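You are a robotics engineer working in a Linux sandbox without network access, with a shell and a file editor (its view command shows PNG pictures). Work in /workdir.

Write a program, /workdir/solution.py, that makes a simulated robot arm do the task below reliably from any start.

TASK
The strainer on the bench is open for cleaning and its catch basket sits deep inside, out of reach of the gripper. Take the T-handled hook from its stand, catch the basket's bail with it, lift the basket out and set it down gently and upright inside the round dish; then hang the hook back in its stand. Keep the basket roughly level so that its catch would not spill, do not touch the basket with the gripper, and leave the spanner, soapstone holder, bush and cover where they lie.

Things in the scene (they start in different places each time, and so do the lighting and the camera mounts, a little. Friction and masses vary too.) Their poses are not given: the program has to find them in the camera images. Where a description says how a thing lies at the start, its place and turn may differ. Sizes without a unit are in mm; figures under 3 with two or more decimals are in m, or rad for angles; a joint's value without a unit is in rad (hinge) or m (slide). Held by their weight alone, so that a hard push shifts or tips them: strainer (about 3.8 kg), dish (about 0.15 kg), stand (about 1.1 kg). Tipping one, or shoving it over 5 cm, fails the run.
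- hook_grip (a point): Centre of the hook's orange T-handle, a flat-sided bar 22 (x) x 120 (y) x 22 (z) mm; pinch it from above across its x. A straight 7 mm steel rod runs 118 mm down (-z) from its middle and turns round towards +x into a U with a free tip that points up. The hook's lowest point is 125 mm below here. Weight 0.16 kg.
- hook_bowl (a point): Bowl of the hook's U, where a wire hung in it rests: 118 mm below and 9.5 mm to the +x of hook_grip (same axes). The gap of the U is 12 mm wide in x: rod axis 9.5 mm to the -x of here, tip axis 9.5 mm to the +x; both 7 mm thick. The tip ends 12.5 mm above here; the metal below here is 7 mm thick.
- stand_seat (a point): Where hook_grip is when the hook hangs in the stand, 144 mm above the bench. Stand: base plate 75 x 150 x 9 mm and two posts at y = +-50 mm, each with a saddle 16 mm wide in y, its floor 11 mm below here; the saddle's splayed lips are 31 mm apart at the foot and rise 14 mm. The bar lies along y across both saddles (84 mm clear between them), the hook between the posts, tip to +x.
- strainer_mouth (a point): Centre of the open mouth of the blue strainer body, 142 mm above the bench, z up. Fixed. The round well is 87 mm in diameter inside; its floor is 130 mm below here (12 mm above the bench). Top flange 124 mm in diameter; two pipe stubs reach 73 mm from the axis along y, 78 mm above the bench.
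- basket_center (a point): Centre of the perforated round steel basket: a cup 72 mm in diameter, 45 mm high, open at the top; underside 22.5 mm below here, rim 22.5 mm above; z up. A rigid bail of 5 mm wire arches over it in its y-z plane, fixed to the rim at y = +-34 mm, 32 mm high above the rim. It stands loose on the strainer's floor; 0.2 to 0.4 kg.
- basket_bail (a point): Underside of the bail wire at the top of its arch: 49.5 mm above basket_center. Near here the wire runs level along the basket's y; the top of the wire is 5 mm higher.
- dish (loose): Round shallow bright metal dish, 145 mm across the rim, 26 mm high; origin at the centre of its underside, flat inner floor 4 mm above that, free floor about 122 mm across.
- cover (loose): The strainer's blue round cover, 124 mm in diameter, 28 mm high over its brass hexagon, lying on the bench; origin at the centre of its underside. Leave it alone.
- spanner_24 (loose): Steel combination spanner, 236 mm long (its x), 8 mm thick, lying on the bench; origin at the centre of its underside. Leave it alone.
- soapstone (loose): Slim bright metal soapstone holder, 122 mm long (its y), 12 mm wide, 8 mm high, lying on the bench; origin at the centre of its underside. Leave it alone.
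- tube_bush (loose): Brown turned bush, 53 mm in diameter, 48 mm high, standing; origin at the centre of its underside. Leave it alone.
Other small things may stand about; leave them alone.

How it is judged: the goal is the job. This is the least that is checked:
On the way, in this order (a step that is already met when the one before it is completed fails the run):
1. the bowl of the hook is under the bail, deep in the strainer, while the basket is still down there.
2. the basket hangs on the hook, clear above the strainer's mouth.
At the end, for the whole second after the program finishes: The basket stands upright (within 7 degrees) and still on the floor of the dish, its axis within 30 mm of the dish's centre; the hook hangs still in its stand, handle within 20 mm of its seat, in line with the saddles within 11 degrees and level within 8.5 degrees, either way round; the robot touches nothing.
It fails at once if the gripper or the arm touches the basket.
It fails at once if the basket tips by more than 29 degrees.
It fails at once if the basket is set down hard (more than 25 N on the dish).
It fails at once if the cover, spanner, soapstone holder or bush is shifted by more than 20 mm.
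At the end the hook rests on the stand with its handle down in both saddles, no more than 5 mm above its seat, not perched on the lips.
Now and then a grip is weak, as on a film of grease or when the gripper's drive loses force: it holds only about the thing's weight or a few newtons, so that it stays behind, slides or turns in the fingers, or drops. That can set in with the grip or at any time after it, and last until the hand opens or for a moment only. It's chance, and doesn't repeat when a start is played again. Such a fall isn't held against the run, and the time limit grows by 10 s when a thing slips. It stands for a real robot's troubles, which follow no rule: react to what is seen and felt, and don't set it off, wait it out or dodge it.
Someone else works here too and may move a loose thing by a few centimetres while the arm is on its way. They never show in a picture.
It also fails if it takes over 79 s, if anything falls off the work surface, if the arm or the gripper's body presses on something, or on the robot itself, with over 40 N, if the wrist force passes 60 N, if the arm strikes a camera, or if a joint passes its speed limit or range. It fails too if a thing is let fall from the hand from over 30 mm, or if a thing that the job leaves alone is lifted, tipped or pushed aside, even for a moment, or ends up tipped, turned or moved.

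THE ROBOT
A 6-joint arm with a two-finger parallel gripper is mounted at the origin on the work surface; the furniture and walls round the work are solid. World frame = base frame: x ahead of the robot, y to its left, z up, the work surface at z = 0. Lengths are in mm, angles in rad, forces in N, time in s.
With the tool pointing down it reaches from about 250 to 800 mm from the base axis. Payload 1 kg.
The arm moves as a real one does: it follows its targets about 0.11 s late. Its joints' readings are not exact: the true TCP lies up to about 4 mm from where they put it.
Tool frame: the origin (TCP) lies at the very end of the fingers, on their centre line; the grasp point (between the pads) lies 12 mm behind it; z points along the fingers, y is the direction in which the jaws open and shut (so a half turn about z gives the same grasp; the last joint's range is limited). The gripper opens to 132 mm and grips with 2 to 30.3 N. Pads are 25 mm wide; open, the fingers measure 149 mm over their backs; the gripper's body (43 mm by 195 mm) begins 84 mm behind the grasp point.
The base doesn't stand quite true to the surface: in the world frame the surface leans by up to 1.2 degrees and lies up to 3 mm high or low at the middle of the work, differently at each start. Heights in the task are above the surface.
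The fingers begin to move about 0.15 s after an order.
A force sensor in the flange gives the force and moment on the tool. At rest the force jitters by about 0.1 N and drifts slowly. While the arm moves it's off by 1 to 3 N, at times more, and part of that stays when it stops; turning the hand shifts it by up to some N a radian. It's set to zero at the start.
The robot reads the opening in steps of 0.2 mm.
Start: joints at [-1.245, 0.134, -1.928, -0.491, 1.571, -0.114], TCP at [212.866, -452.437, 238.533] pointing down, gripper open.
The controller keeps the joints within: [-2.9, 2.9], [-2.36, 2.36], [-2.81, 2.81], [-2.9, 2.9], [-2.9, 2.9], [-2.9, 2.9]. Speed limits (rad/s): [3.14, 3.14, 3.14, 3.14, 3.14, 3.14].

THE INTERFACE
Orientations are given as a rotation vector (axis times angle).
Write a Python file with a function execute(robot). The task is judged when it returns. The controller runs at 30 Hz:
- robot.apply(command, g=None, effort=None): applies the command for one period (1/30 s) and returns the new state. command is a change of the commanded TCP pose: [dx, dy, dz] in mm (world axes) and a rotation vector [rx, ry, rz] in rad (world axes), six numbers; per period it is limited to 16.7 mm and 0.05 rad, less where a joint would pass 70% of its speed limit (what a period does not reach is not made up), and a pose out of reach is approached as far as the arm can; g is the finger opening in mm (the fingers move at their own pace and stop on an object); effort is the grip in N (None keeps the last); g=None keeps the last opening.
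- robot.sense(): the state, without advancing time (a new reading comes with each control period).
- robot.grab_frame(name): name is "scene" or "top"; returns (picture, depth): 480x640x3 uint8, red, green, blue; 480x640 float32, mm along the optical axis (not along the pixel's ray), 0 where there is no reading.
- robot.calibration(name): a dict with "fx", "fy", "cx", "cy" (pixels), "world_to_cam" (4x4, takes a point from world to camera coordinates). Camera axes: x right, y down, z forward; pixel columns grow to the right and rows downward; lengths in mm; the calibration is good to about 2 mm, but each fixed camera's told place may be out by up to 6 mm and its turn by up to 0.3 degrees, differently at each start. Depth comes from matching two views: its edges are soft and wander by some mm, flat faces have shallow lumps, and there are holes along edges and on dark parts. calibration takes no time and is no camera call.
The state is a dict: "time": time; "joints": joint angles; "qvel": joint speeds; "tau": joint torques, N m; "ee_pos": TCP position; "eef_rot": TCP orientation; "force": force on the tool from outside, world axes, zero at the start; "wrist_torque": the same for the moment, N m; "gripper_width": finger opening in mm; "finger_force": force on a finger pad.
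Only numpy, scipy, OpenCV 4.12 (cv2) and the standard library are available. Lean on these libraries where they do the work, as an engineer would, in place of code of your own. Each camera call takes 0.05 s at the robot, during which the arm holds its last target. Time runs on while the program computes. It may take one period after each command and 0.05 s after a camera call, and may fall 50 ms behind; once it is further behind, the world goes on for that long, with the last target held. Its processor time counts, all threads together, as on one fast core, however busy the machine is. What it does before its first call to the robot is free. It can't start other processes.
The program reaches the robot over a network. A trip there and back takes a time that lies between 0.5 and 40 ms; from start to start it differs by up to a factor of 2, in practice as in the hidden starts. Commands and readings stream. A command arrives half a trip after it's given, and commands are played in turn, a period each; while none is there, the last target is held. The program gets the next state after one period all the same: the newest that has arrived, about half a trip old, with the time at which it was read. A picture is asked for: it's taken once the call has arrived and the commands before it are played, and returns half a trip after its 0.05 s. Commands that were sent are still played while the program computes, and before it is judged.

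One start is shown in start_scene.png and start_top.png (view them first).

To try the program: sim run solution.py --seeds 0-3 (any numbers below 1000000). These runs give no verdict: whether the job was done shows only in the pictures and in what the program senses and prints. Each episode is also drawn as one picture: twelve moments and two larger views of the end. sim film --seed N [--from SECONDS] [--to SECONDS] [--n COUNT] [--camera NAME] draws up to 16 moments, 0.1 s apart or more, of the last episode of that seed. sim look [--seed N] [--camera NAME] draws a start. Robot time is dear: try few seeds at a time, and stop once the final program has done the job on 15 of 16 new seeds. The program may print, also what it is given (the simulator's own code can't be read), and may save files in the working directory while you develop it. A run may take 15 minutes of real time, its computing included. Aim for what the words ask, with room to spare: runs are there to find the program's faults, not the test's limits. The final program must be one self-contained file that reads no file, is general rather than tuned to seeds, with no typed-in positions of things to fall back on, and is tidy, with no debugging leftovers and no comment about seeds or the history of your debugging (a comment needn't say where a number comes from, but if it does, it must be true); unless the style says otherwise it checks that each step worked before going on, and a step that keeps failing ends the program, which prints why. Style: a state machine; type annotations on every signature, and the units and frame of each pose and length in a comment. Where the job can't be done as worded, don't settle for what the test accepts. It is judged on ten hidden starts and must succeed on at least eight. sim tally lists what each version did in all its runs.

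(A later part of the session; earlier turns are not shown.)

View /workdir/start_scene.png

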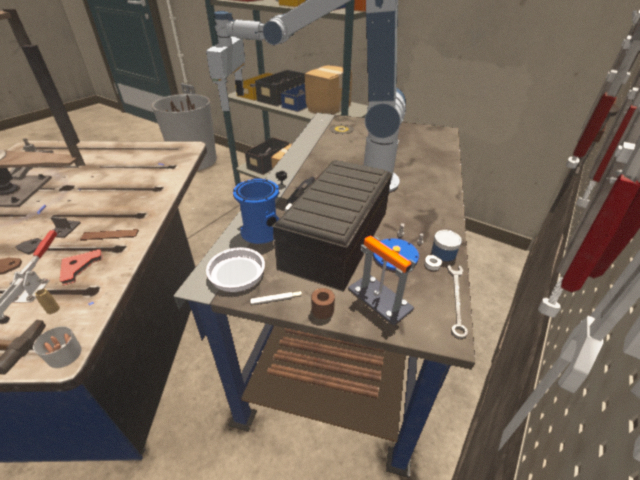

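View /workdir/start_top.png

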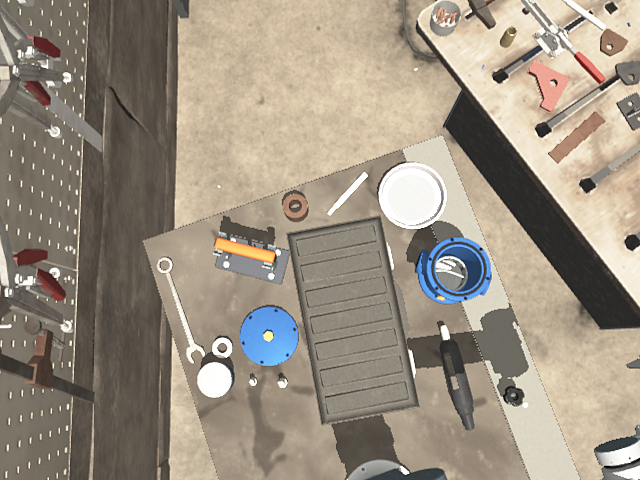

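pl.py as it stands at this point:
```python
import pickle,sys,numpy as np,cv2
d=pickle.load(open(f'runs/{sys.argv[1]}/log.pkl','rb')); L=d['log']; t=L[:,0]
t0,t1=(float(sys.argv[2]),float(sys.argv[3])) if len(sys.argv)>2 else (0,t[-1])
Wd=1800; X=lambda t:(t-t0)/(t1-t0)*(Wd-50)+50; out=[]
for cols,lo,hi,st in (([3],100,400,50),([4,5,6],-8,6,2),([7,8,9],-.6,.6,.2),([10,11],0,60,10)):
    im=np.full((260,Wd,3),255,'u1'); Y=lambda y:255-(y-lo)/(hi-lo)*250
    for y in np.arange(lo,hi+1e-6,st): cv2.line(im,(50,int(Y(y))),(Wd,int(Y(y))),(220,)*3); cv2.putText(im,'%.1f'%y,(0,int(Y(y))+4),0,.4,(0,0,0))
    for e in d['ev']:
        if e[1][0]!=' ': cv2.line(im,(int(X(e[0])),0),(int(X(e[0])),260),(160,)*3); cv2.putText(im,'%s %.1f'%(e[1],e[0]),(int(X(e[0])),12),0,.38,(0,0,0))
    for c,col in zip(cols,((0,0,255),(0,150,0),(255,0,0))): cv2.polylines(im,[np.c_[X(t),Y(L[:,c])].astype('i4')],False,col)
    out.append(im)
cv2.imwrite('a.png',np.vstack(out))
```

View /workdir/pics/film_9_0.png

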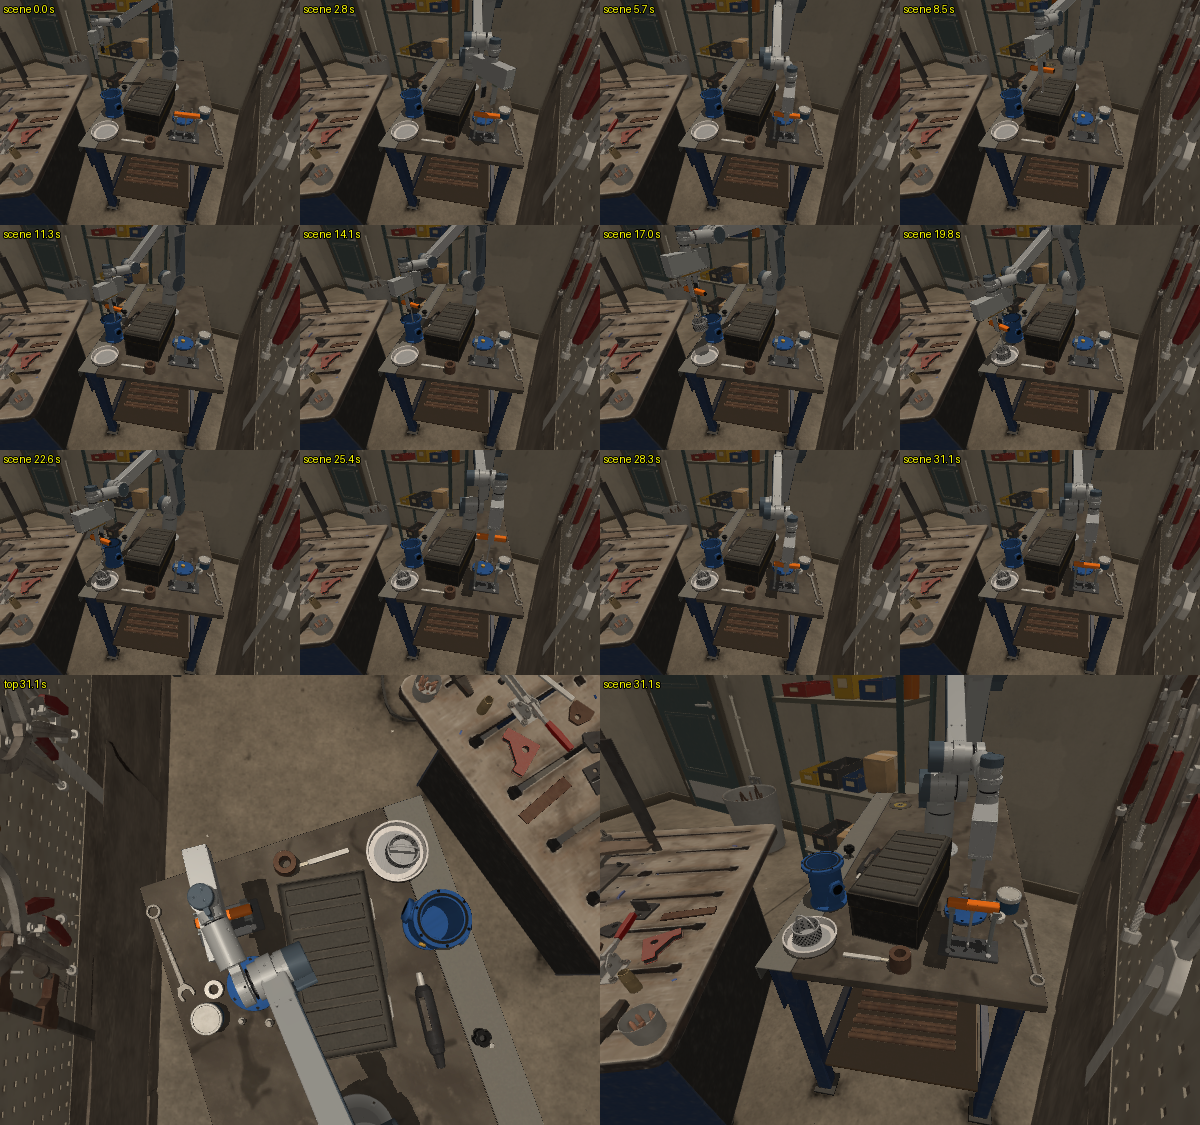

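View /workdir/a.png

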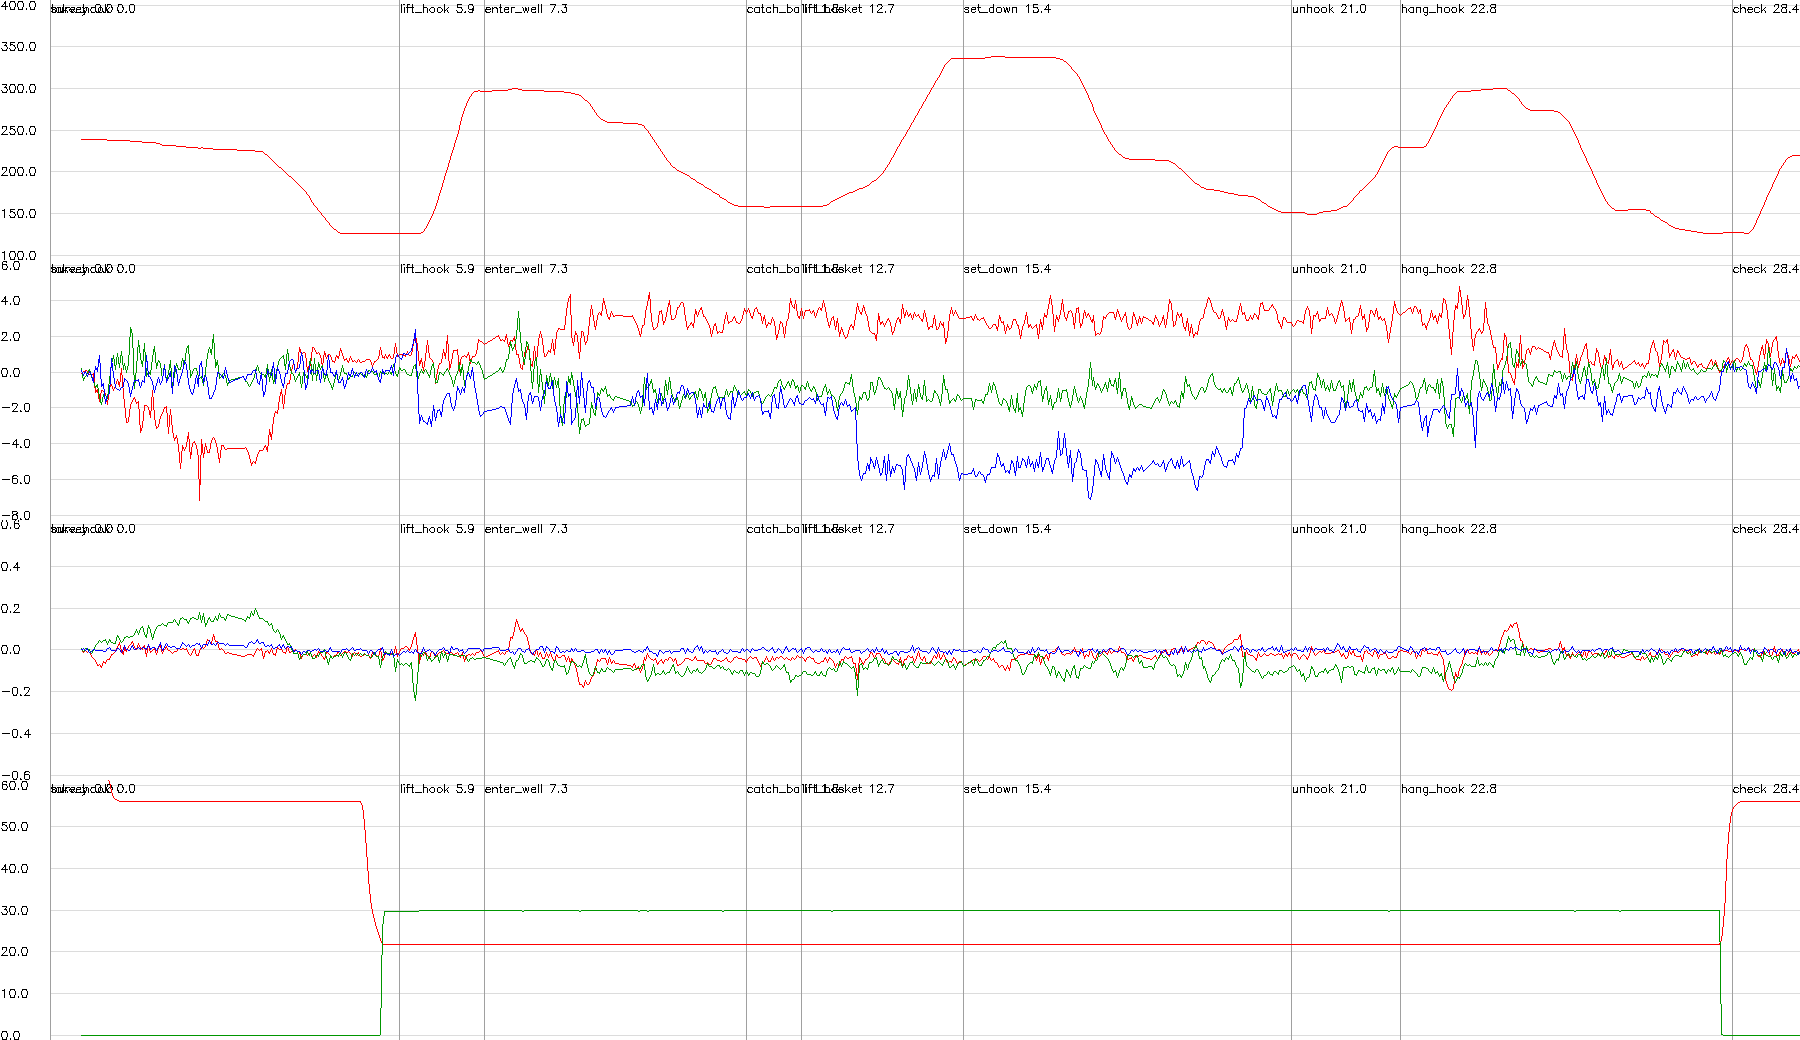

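```bash
cd /workdir; sim run dev.py --seeds 1-6
```

```text
seed 1: ran (31.42 s, 0.19 s of it while the program computed)
  peaks (forces smoothed over 0.04 s; joint_speed as a share of its limit): {'wrist_N': 4.96, 'joint_speed': 0.51}
  printed:
    29.9 s: the basket is in the dish and the hook in its stand.
    tag 23942
seed 2: ran (31.81 s, 0.18 s of it while the program computed)
  peaks (forces smoothed over 0.04 s; joint_speed as a share of its limit): {'wrist_N': 5.05, 'joint_speed': 0.38}; upsets: ['dish was moved 19 mm at 19.8 s']
  printed:
    30.3 s: the basket is in the dish and the hook in its stand.
    tag 35203
seed 3: ran (31.7 s, 0.21 s of it while the program computed)
  peaks (forces smoothed over 0.04 s; joint_speed as a share of its limit): {'wrist_N': 5.6, 'joint_speed': 0.39}; upsets: ['dish was moved 25 mm at 10.7 s']
  printed:
    30.1 s: the basket is in the dish and the hook in its stand.
    tag 25964
seed 4: ran (31.13 s, 0.15 s of it while the program computed)
  peaks (forces smoothed over 0.04 s; joint_speed as a share of its limit): {'wrist_N': 4.89, 'joint_speed': 0.53}
  printed:
    29.6 s: the basket is in the dish and the hook in its stand.
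    tag 26747
seed 5: ran (31.14 s, 0.16 s of it while the program computed)
  peaks (forces smoothed over 0.04 s; joint_speed as a share of its limit): {'wrist_N': 4.59, 'joint_speed': 0.53}
  printed:
    29.6 s: the basket is in the dish and the hook in its stand.
    tag 26579
seed 6: ran (31.02 s, 0.12 s of it while the program computed)
  peaks (forces smoothed over 0.04 s; joint_speed as a share of its limit): {'wrist_N': 5.22, 'joint_speed': 0.51}
  printed:
    29.5 s: the basket is in the dish and the hook in its stand.
    tag 98753
seed 1 drawn, picture: /workdir/pics/film_15_1.png
seed 2 drawn, picture: /workdir/pics/film_15_2.png
seed 3 drawn, picture: /workdir/pics/film_15_3.png
seed 4 drawn, picture: /workdir/pics/film_15_4.png
seed 5 drawn, picture: /workdir/pics/film_15_5.png
seed 6 drawn, picture: /workdir/pics/film_15_6.png
6 run
```

```bash
cd /workdir; cat runs/35203/ev.txt; grep -h -e sight_hook -e body -e resting runs/{23942,25964,26747,26579,98753}/ev.txt; python3 pl.py 35203
python3 - <<'E'
import cv2,numpy as np
t=[cv2.imread(f'pics/film_15_{k}.png')[675:] for k in range(1,7)]
cv2.imwrite('b.png',np.vstack([np.hstack([cv2.resize(x[90:330,130:500],None,fx=1.7,fy=1.7) for x in r]) for r in (t[:3],t[3:])]+[np.hstack([cv2.resize(x[130:370,700:1070],None,fx=1.7,fy=1.7) for x in r]) for r in (t[:3],t[3:])]))
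E
```

View /workdir/b.png

View /workdir/a.png

```text
  0.0 survey
  0.0    sight_resting_hook [477.1 316.4 144. ] [-0.  -0.  21.4]
  0.0    find_posts [501.5 273.1  94.9 463.8 364.7  97.1]
  0.0    find_dish [656. -84.   4.]
  0.0 take_hook
  3.4    find_body_offset [4.1 1.4 1.6]
  3.4    sight_resting_hook [475.8 315.6 142.4] [ 0.1 -0.  22. ]
  3.4    find_posts [502.5 273.2  92.8 467.  366.2  91.8]
  6.1 lift_hook
  7.8    sight_hook [-1.4 -0.4  2.2] [0.9 0.  0. ]
  7.8    sight_bail [ 449.1 -147.3  142. ] [ 450.2 -147.4   84. ] [  0.   0. -20.]
  7.8 enter_well
 10.0    sight_hook [-2.9 -4.3 -0.4] [2.2 0.  0. ]
 12.2 catch_bail
 13.2 lift_basket
 15.9    sight_hook [-2.4 -3.7  1.1] [1.2 0.  0. ]
 15.9    basket_seen [ True]
 15.9 set_down
 19.2    sight_hook [-1.2 -3.5 -0.4] [4.6 0.  0. ]
 19.2    find_dish [658. -84.   4.]
 21.6 unhook
 23.5    basket_seen [ True]
 23.5 hang_hook
 25.9    sight_hook [-2.   1.   1.4] [0.5 0.  0. ]
 25.9    find_posts [501.8 272.2  97.5 465.7 364.8  92.8]
 27.4    sight_hook [-0.6  0.2  0.5] [0.4 0.  0. ]
 27.4    find_posts [500.5 273.2  92.6 465.  366.3  93.8]
 29.2 check
 30.3    sight_resting_hook [476.8 316.8 144.3] [ 1.3  0.  20.5]
  0.0    sight_resting_hook [506.  324.7 143.7] [  0.    0.  -16.8]
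  3.4    find_body_offset [ 3.3  0.7 -0. ]
  3.4    sight_resting_hook [506.2 324.9 143.7] [ -0.   -0.  -17.1]
  7.3    sight_hook [ 0.5 -0.7  0.6] [1. 0. 0.]
  9.5    sight_hook [-3.4 -3.7 -2.8] [1.6 0.  0. ]
 15.4    sight_hook [-3.5 -3.2 -2.1] [1. 0. 0.]
 18.5    sight_hook [-1.8  0.1 -1.9] [-1.3  0.   0. ]
 25.4    sight_hook [ 0.4 -0.7  0.7] [0.8 0.  0. ]
 26.9    sight_hook [ 1.1 -0.   0.5] [2.2 0.  0. ]
 29.9    sight_resting_hook [505.3 324.7 143.6] [ -0.1  -0.  -18.2]
  0.0    sight_resting_hook [473.1 336.2 144. ] [-0.2 -0.  17. ]
  3.4    find_body_offset [ 2.6 -2.3  2.8]
  3.4    sight_resting_hook [472.6 335.9 143. ] [ 0.2 -0.  17.7]
  7.7    sight_hook [-0.4  0.7  2.6] [0.3 0.  0. ]
 10.0    sight_hook [-2.7 -2.6  2.7] [-0.  0.  0.]
 15.8    sight_hook [-2.8 -2.8  4.2] [-0.1  0.   0. ]
 18.8    sight_hook [-2.8 -3.   2.2] [1.3 0.  0. ]
 25.7    sight_hook [-1.6  1.2  1.3] [-0.5  0.   0. ]
 27.2    sight_hook [-1.  -0.1  0.6] [-0.3  0.   0. ]
 30.1    sight_resting_hook [471.7 337.1 143.3] [-0.2  0.  18.4]
  0.0    sight_resting_hook [459.9 281.2 144.1] [ 0.1  0.  14.6]
  3.3    find_body_offset [-0.6 -1.8  3.9]
  3.3    sight_resting_hook [461.  281.9 144.8] [ 2.6  0.1 11.9]
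  7.6    sight_hook [-1.9 -0.5 -1.2] [-2.4  0.   0. ]
  9.6    sight_hook [-2.9 -1.9 -1.7] [-2.1  0.   0. ]
 15.5    sight_hook [-3.8 -2.5 -1.9] [-2.9  0.   0. ]
 18.5    sight_hook [-3.8 -3.5 -1.2] [-1.5  0.   0. ]
 25.2    sight_hook [-1.7 -0.3 -1.5] [-2.9  0.   0. ]
 26.6    sight_hook [-1.3 -0.5 -2. ] [-2.8  0.   0. ]
 29.6    sight_resting_hook [461.1 281.1 143.5] [ 0.9  0.  11.4]
  0.0    sight_resting_hook [474.8 278.1 144.5] [  0.   -0.  -14.7]
  3.2    find_body_offset [ 3.9 -1.5  3.6]
  3.2    sight_resting_hook [474.7 278.4 144.1] [ -0.1  -0.  -14.9]
  7.3    sight_hook [-0.1  0.1  1.6] [0.4 0.  0. ]
  9.5    sight_hook [-4.5 -1.2  0.4] [1.2 0.  0. ]
 15.3    sight_hook [-5.1 -1.2  1.5] [0.5 0.  0. ]
 18.3    sight_hook [-4.6 -0.4  1.7] [-0.6  0.   0. ]
 25.2    sight_hook [ 0.1 -0.6  1.1] [0.5 0.  0. ]
 26.7    sight_hook [-0.3  0.   0.4] [-0.5  0.   0. ]
 29.6    sight_resting_hook [474.8 278.  143.9] [ -0.7   0.  -14.4]
  0.0    sight_resting_hook [530.4 323.4 144. ] [  0.1  -0.  -20.7]
  3.4    find_body_offset [ 4.2 -1.9  5. ]
  3.4    sight_resting_hook [531.  323.6 144.3] [  1.5   0.  -21.7]
  7.2    sight_hook [-0.6  0.4  1.3] [-0.4  0.   0. ]
  9.5    sight_hook [-1.  -2.3  0.3] [1.7 0.  0. ]
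 15.4    sight_hook [-2.2 -1.7  1.7] [0.8 0.  0. ]
 18.5    sight_hook [ 0.1 -2.1  2.3] [2.7 0.  0. ]
 25.1    sight_hook [1.  1.7 1.8] [1.4 0.  0. ]
 26.5    sight_hook [0.5 0.9 0.4] [1. 0. 0.]
 29.5    sight_resting_hook [529.8 323.3 143.6] [ -0.   -0.  -21.7]
```

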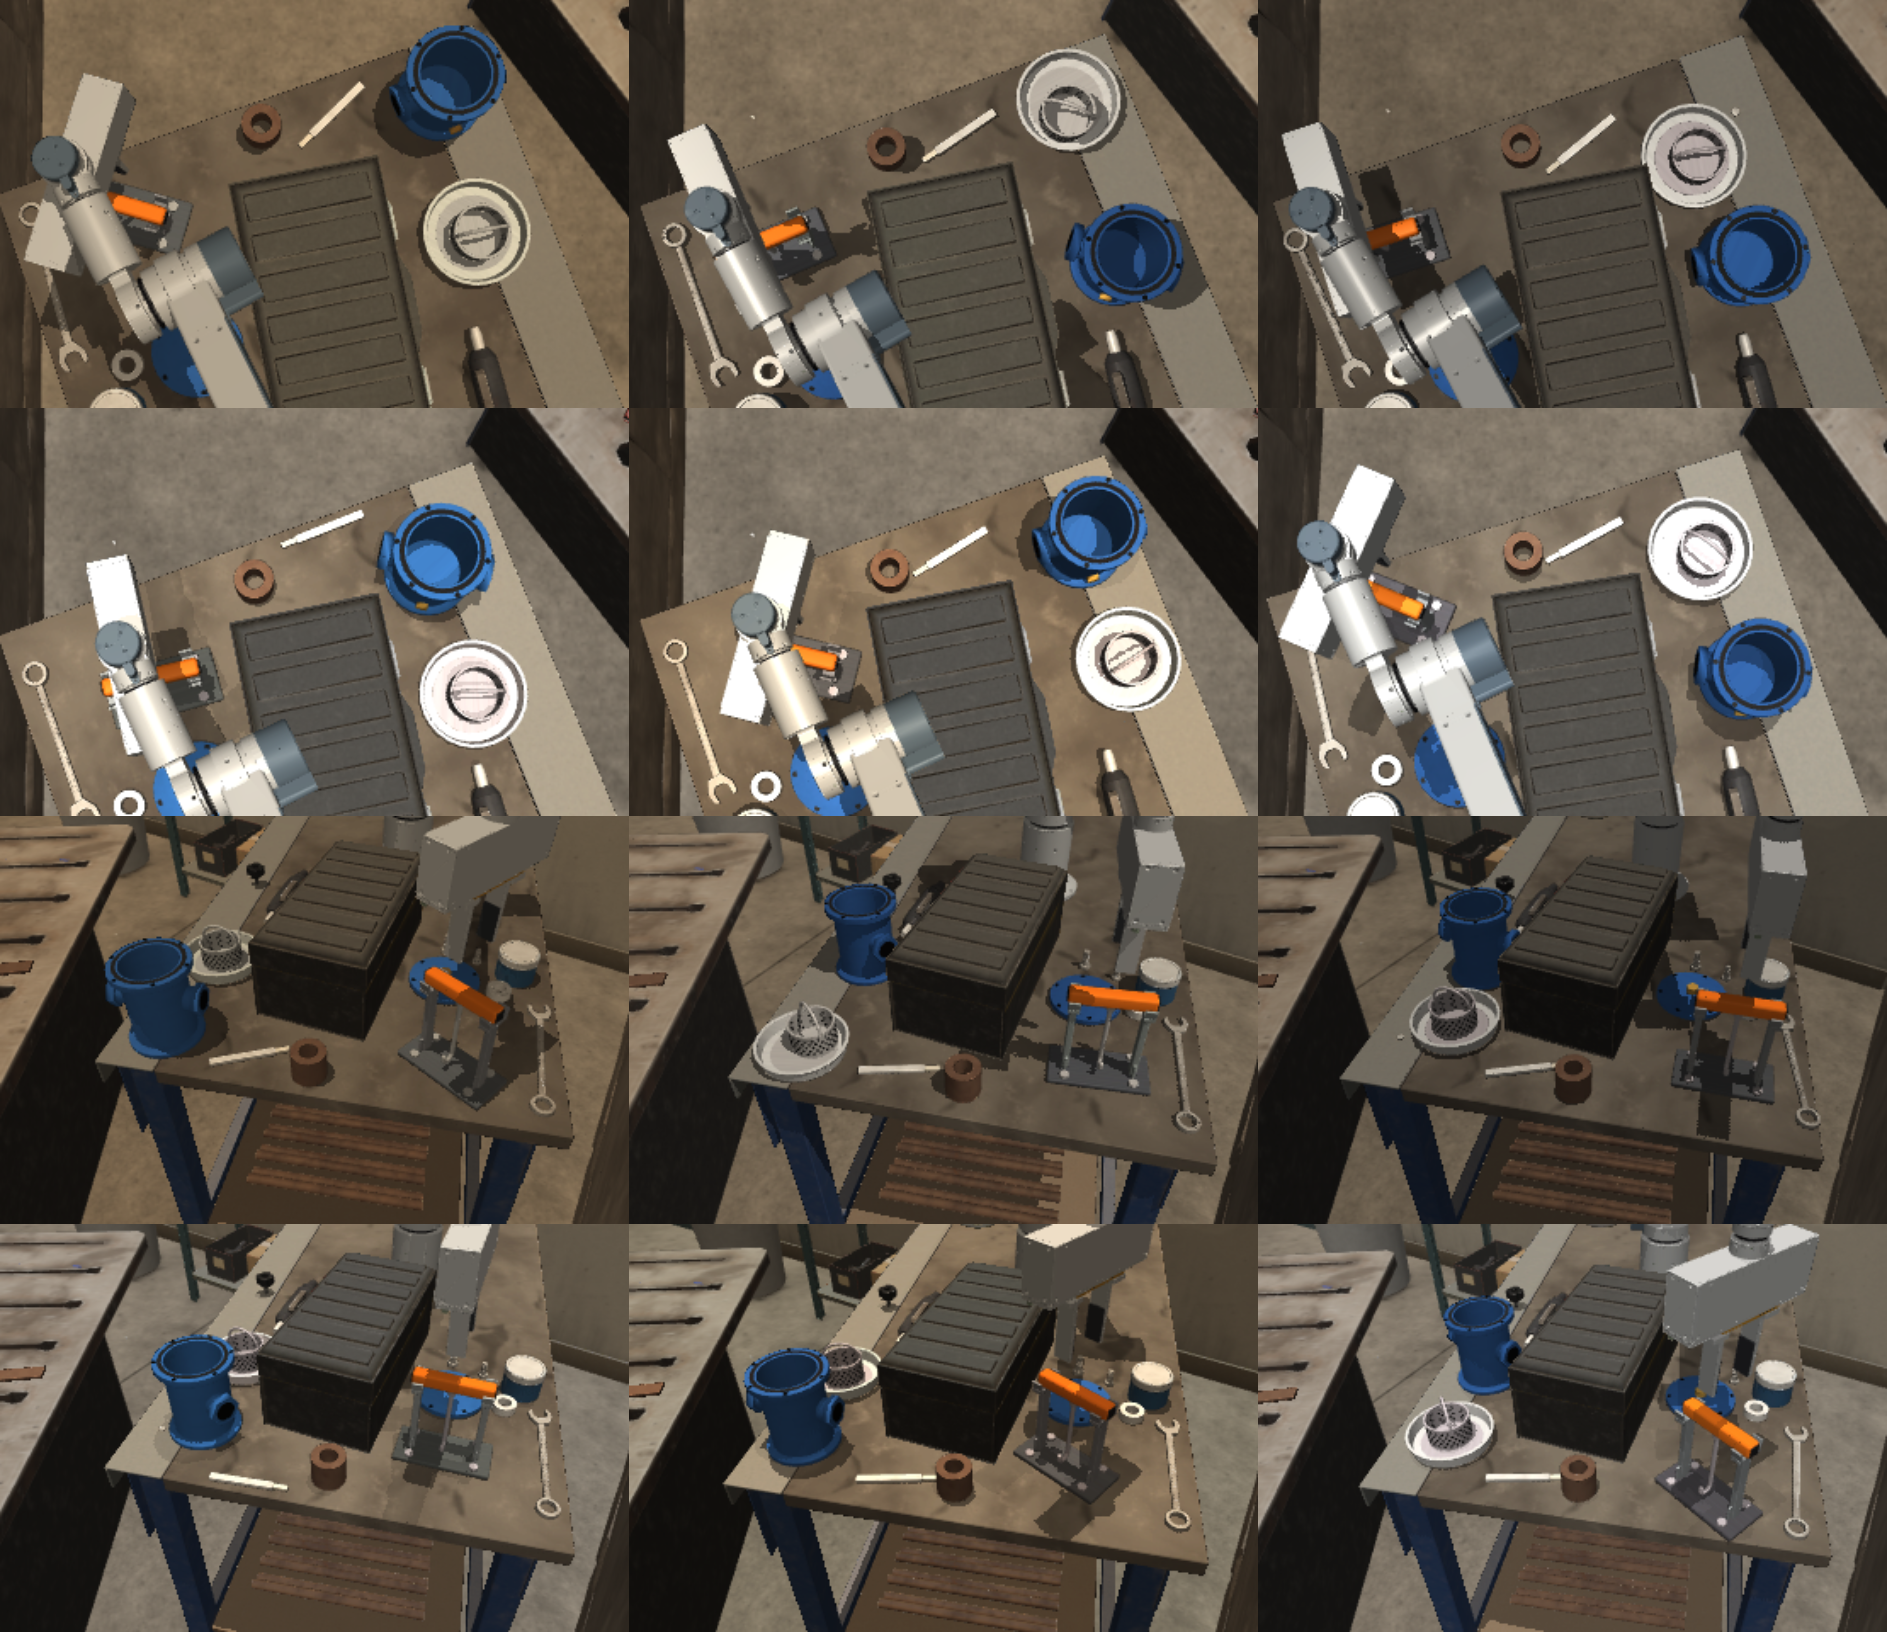

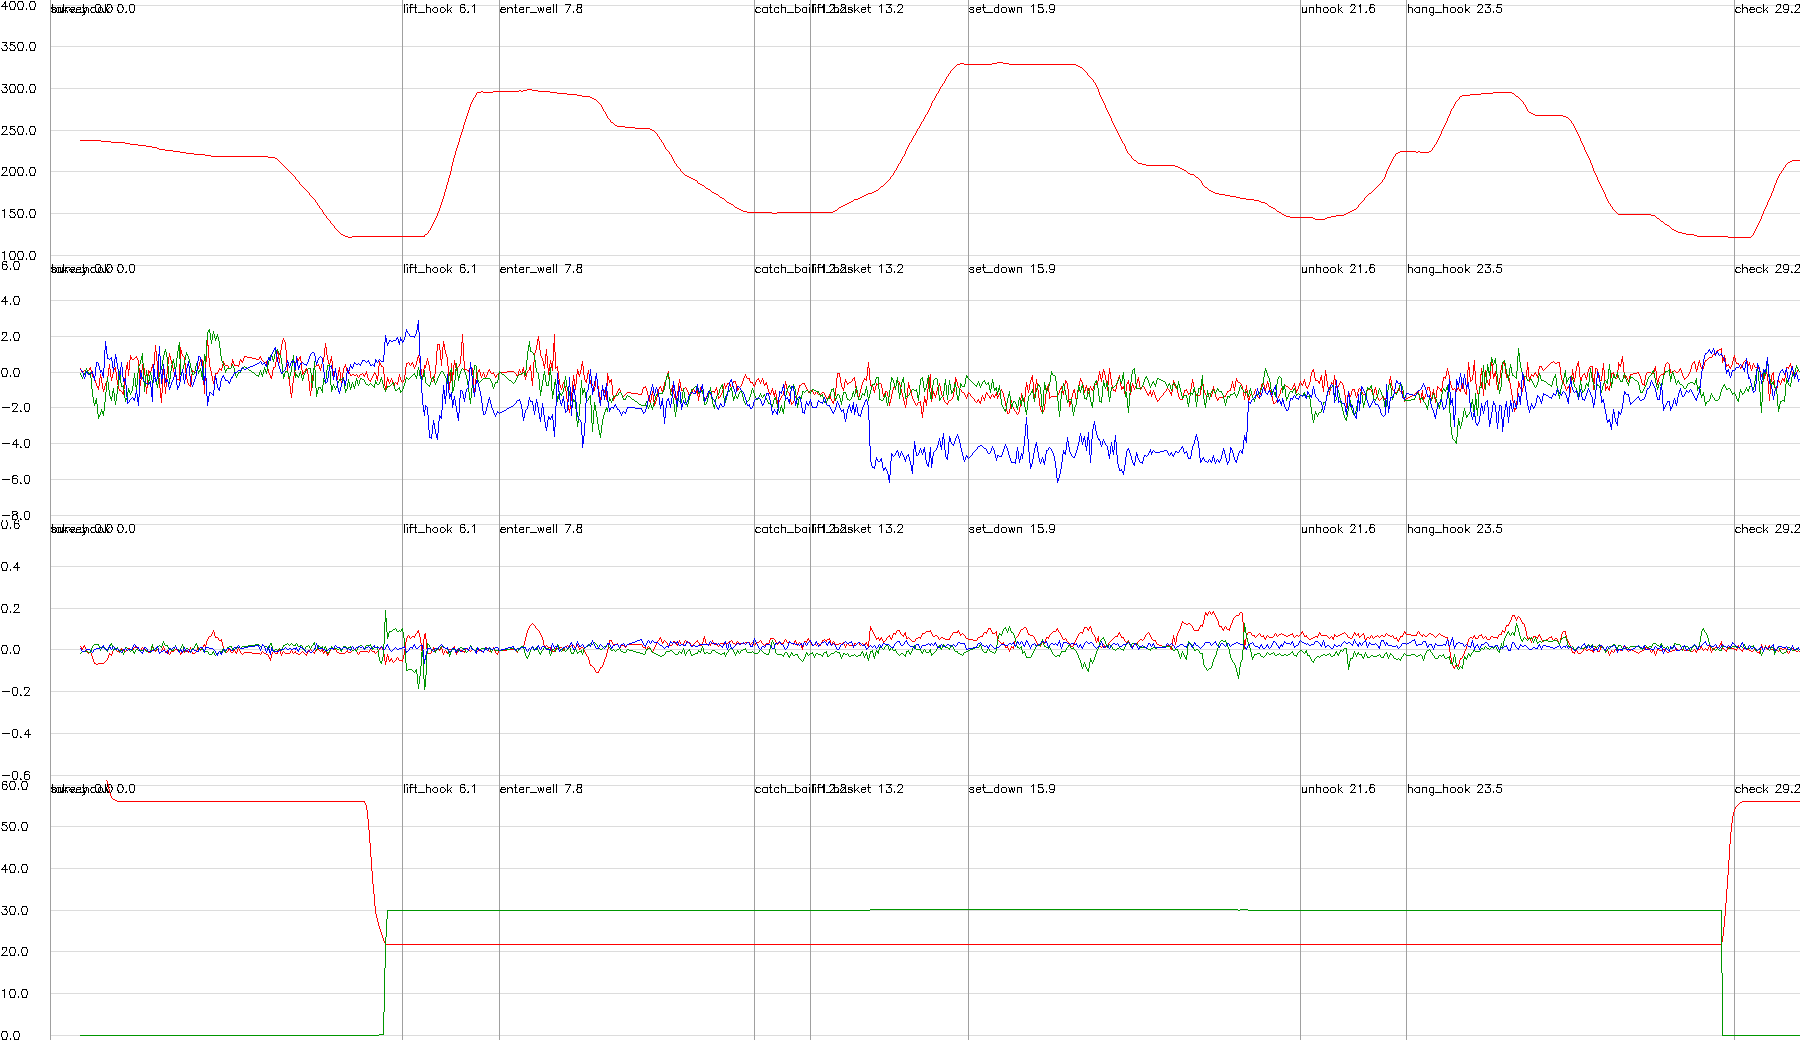

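```bash
cd /workdir; cat > rp.py <<'E'
import pickle,numpy as np,cv2,importlib,solution as S
from scipy.spatial.transform import Rotation as Ro
np.set_printoptions(precision=1,suppress=True,linewidth=200)
def looks(tag):
    d=pickle.load(open(f'runs/{tag}/log.pkl','rb')); out=[]
    F=[pickle.load(open(f'runs/{tag}/f{i}.pkl','rb')) for i in range(len(d['ft']))]
    for a,b in zip(F[::2],F[1::2]):
        V=[S.View([(f[2],f[3])],d['lenses'][f[1]],d['poses'][f[1]]) for f in (a,b)]; st=a[4]
        tool=None if st is None else np.linalg.inv(d['bench'])@S.make_pose(st['ee_pos'],Ro.from_rotvec(st['eef_rot']).as_matrix())
        out.append((a[0],V,tool,st))
    return d,out
def crop(v,c,pts=(),r=45,n=300):
    u=v.project(c).astype(int); im=cv2.resize(cv2.getRectSubPix(v.colour,(2*r+1,2*r+1),tuple(map(float,u))),(n,n),interpolation=cv2.INTER_CUBIC).clip(0,255).astype('u1')[...,::-1].copy()
    for P,col in pts:
        for p in P: cv2.circle(im,tuple(((p-u+r+.5)*n/(2*r+1)-.5).round().astype(int)),1,col,-1)
    return im
E
cat > t6.py <<'E'
from rp import *
import sys
rows=[];allp=[]
for tag in ('35203','26747','98753','23942','25964','26579','31086'):
    d,Ls=looks(tag); r0=[];r1=[];o=[]
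    h0=S.fit_handle(Ls[0][1],S.fit_handle(Ls[0][1],S.guess_handle(Ls[0][1])))
    if h0[0,0]<0: h0=h0@S.upright((0,0,0),np.pi)
    for t,V,tool,st in Ls[1:]:
        held=st['gripper_width']<30
        g=tool@S.make_pose((0,0,-20),np.array([[0,-1,0],[-1,0,0],[0,0,-1.]])) if held else h0
        try: h=S.fit_handle(V,g)
        except S.StepFailed as e: print(e); h=g
        e=np.linalg.inv(g)@h; a=Ro.from_matrix(e[:3,:3]).as_euler('xyz',degrees=True); o.append(np.r_[e[:3,3],a[0],a[2]])
        for v,r in zip(V,(r0,r1)): r.append(crop(v,h[:3,3],[(S.handle_outline(v,g),(0,255,0)),(v.project(S.transform(h,S.HANDLE_CORNERS)),(255,0,0))],50,220))
    o=np.array(o); print(tag); print(o.T)
    rows+= [np.hstack(r0[:9]),np.hstack(r1[:9])]
cv2.imwrite('a.png',np.vstack(rows[:6]))
E
python3 t6.py
```

View /workdir/a.png

```text
35203
[[-1.6 -1.6 -2.9 -2.5 -1.3 -0.9 -2.  -0.7 -0.2]
 [-0.3  0.2 -3.6 -3.2 -3.  -3.   1.5  0.7  0.5]
 [-1.6  1.1 -1.4  0.1 -1.4 -1.1  0.5 -0.5  0.4]
 [ 0.1  1.1  2.1  1.3  4.7  5.3  0.7  0.5  1.4]
 [ 0.7 -1.5 -2.2 -1.5 -0.2 -0.3 -0.5 -0.8 -0.8]]
26747
[[-0.5 -2.1 -3.2 -4.  -4.  -4.2 -1.9 -1.4  1.2]
 [ 0.2  0.1 -1.2 -1.8 -2.8 -2.1  0.3  0.2 -0.4]
 [-0.8 -2.2 -2.7 -2.8 -2.2 -1.7 -2.5 -2.9 -0.7]
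 [ 0.1 -2.2 -1.9 -2.7 -1.4 -1.7 -2.7 -2.4  0.9]
 [ 0.6 -0.3 -0.9 -0.5 -1.9 -1.3  0.1 -0.5 -3.2]]
98753
[[ 0.4 -0.4 -1.2 -2.4 -0.1 -0.   0.8  0.3 -0.5]
 [ 0.5  0.4 -2.3 -1.6 -2.  -2.3  1.7  0.9 -0.3]
 [ 0.3  0.9  0.   1.3  1.9  1.6  1.4 -0.  -0.4]
 [ 1.3 -0.1  1.5  0.9  2.8  1.6  1.4  1.  -0.1]
 [-0.9 -1.4 -1.4 -3.  -0.6 -0.5 -2.7 -1.2 -1. ]]
23942
[[ 0.1  0.1 -4.  -4.  -2.3 -2.9 -0.   0.7 -0.7]
 [ 0.1 -0.3 -3.4 -2.8  0.5 -3.9 -0.3  0.3 -0.3]
 [ 0.1 -0.4 -3.8 -3.1 -2.9 -3.1 -0.3 -0.5 -0.1]
 [ 0.   1.1  1.8  1.2 -1.2  0.2  1.   2.4 -0.1]
 [-0.3 -1.7 -3.4 -3.4  0.4 -1.1 -1.6 -2.4 -1.4]]
25964
[[-0.5 -0.2 -2.6 -2.8 -2.9 -2.3 -1.6 -1.  -1.1]
 [-0.1  0.9 -2.1 -2.5 -2.7 -1.5  1.5  0.2  1.3]
 [-1.   1.6  1.9  3.2  1.3  1.7  0.3 -0.3 -0.8]
 [ 0.4  0.6 -0.   0.1  1.4  0.5 -0.3 -0.1 -0.1]
 [ 0.5 -1.6 -1.  -1.7 -2.8 -1.9  0.4 -0.5  1.3]]
26579
[[-0.2 -0.5 -5.1 -5.6 -5.  -5.3 -0.3 -0.8 -0. ]
 [ 0.3  0.6 -0.8 -0.8  0.   0.1 -0.3  0.4 -0.2]
 [-0.3  0.6 -0.5  0.5  0.7  0.7  0.1 -0.6 -0.5]
 [-0.1  0.8  1.5  0.6 -0.5  0.5  0.7 -0.4 -0.5]
 [-0.2 -1.2 -1.6 -3.6 -2.  -2.5 -1.   0.4  0.1]]
31086
[[-0.3 -0.5 -3.9 -4.3 -3.9 -3.6 -0.3 -0.3 -0.6]
 [-0.1 -0.1 -3.3 -3.4 -2.5 -2.3  0.3  0.6 -1.2]
 [-0.3  0.6 -1.1 -1.1 -1.5 -1.6  0.2 -0.5 -0.5]
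 [ 0.9 -0.4 -0.5  0.4  1.3  0.6 -0.6 -0.7  0.5]
 [-0.9 -0.1 -0.4 -1.4 -1.9 -1.7 -0.1 -0.  -0.4]]
```

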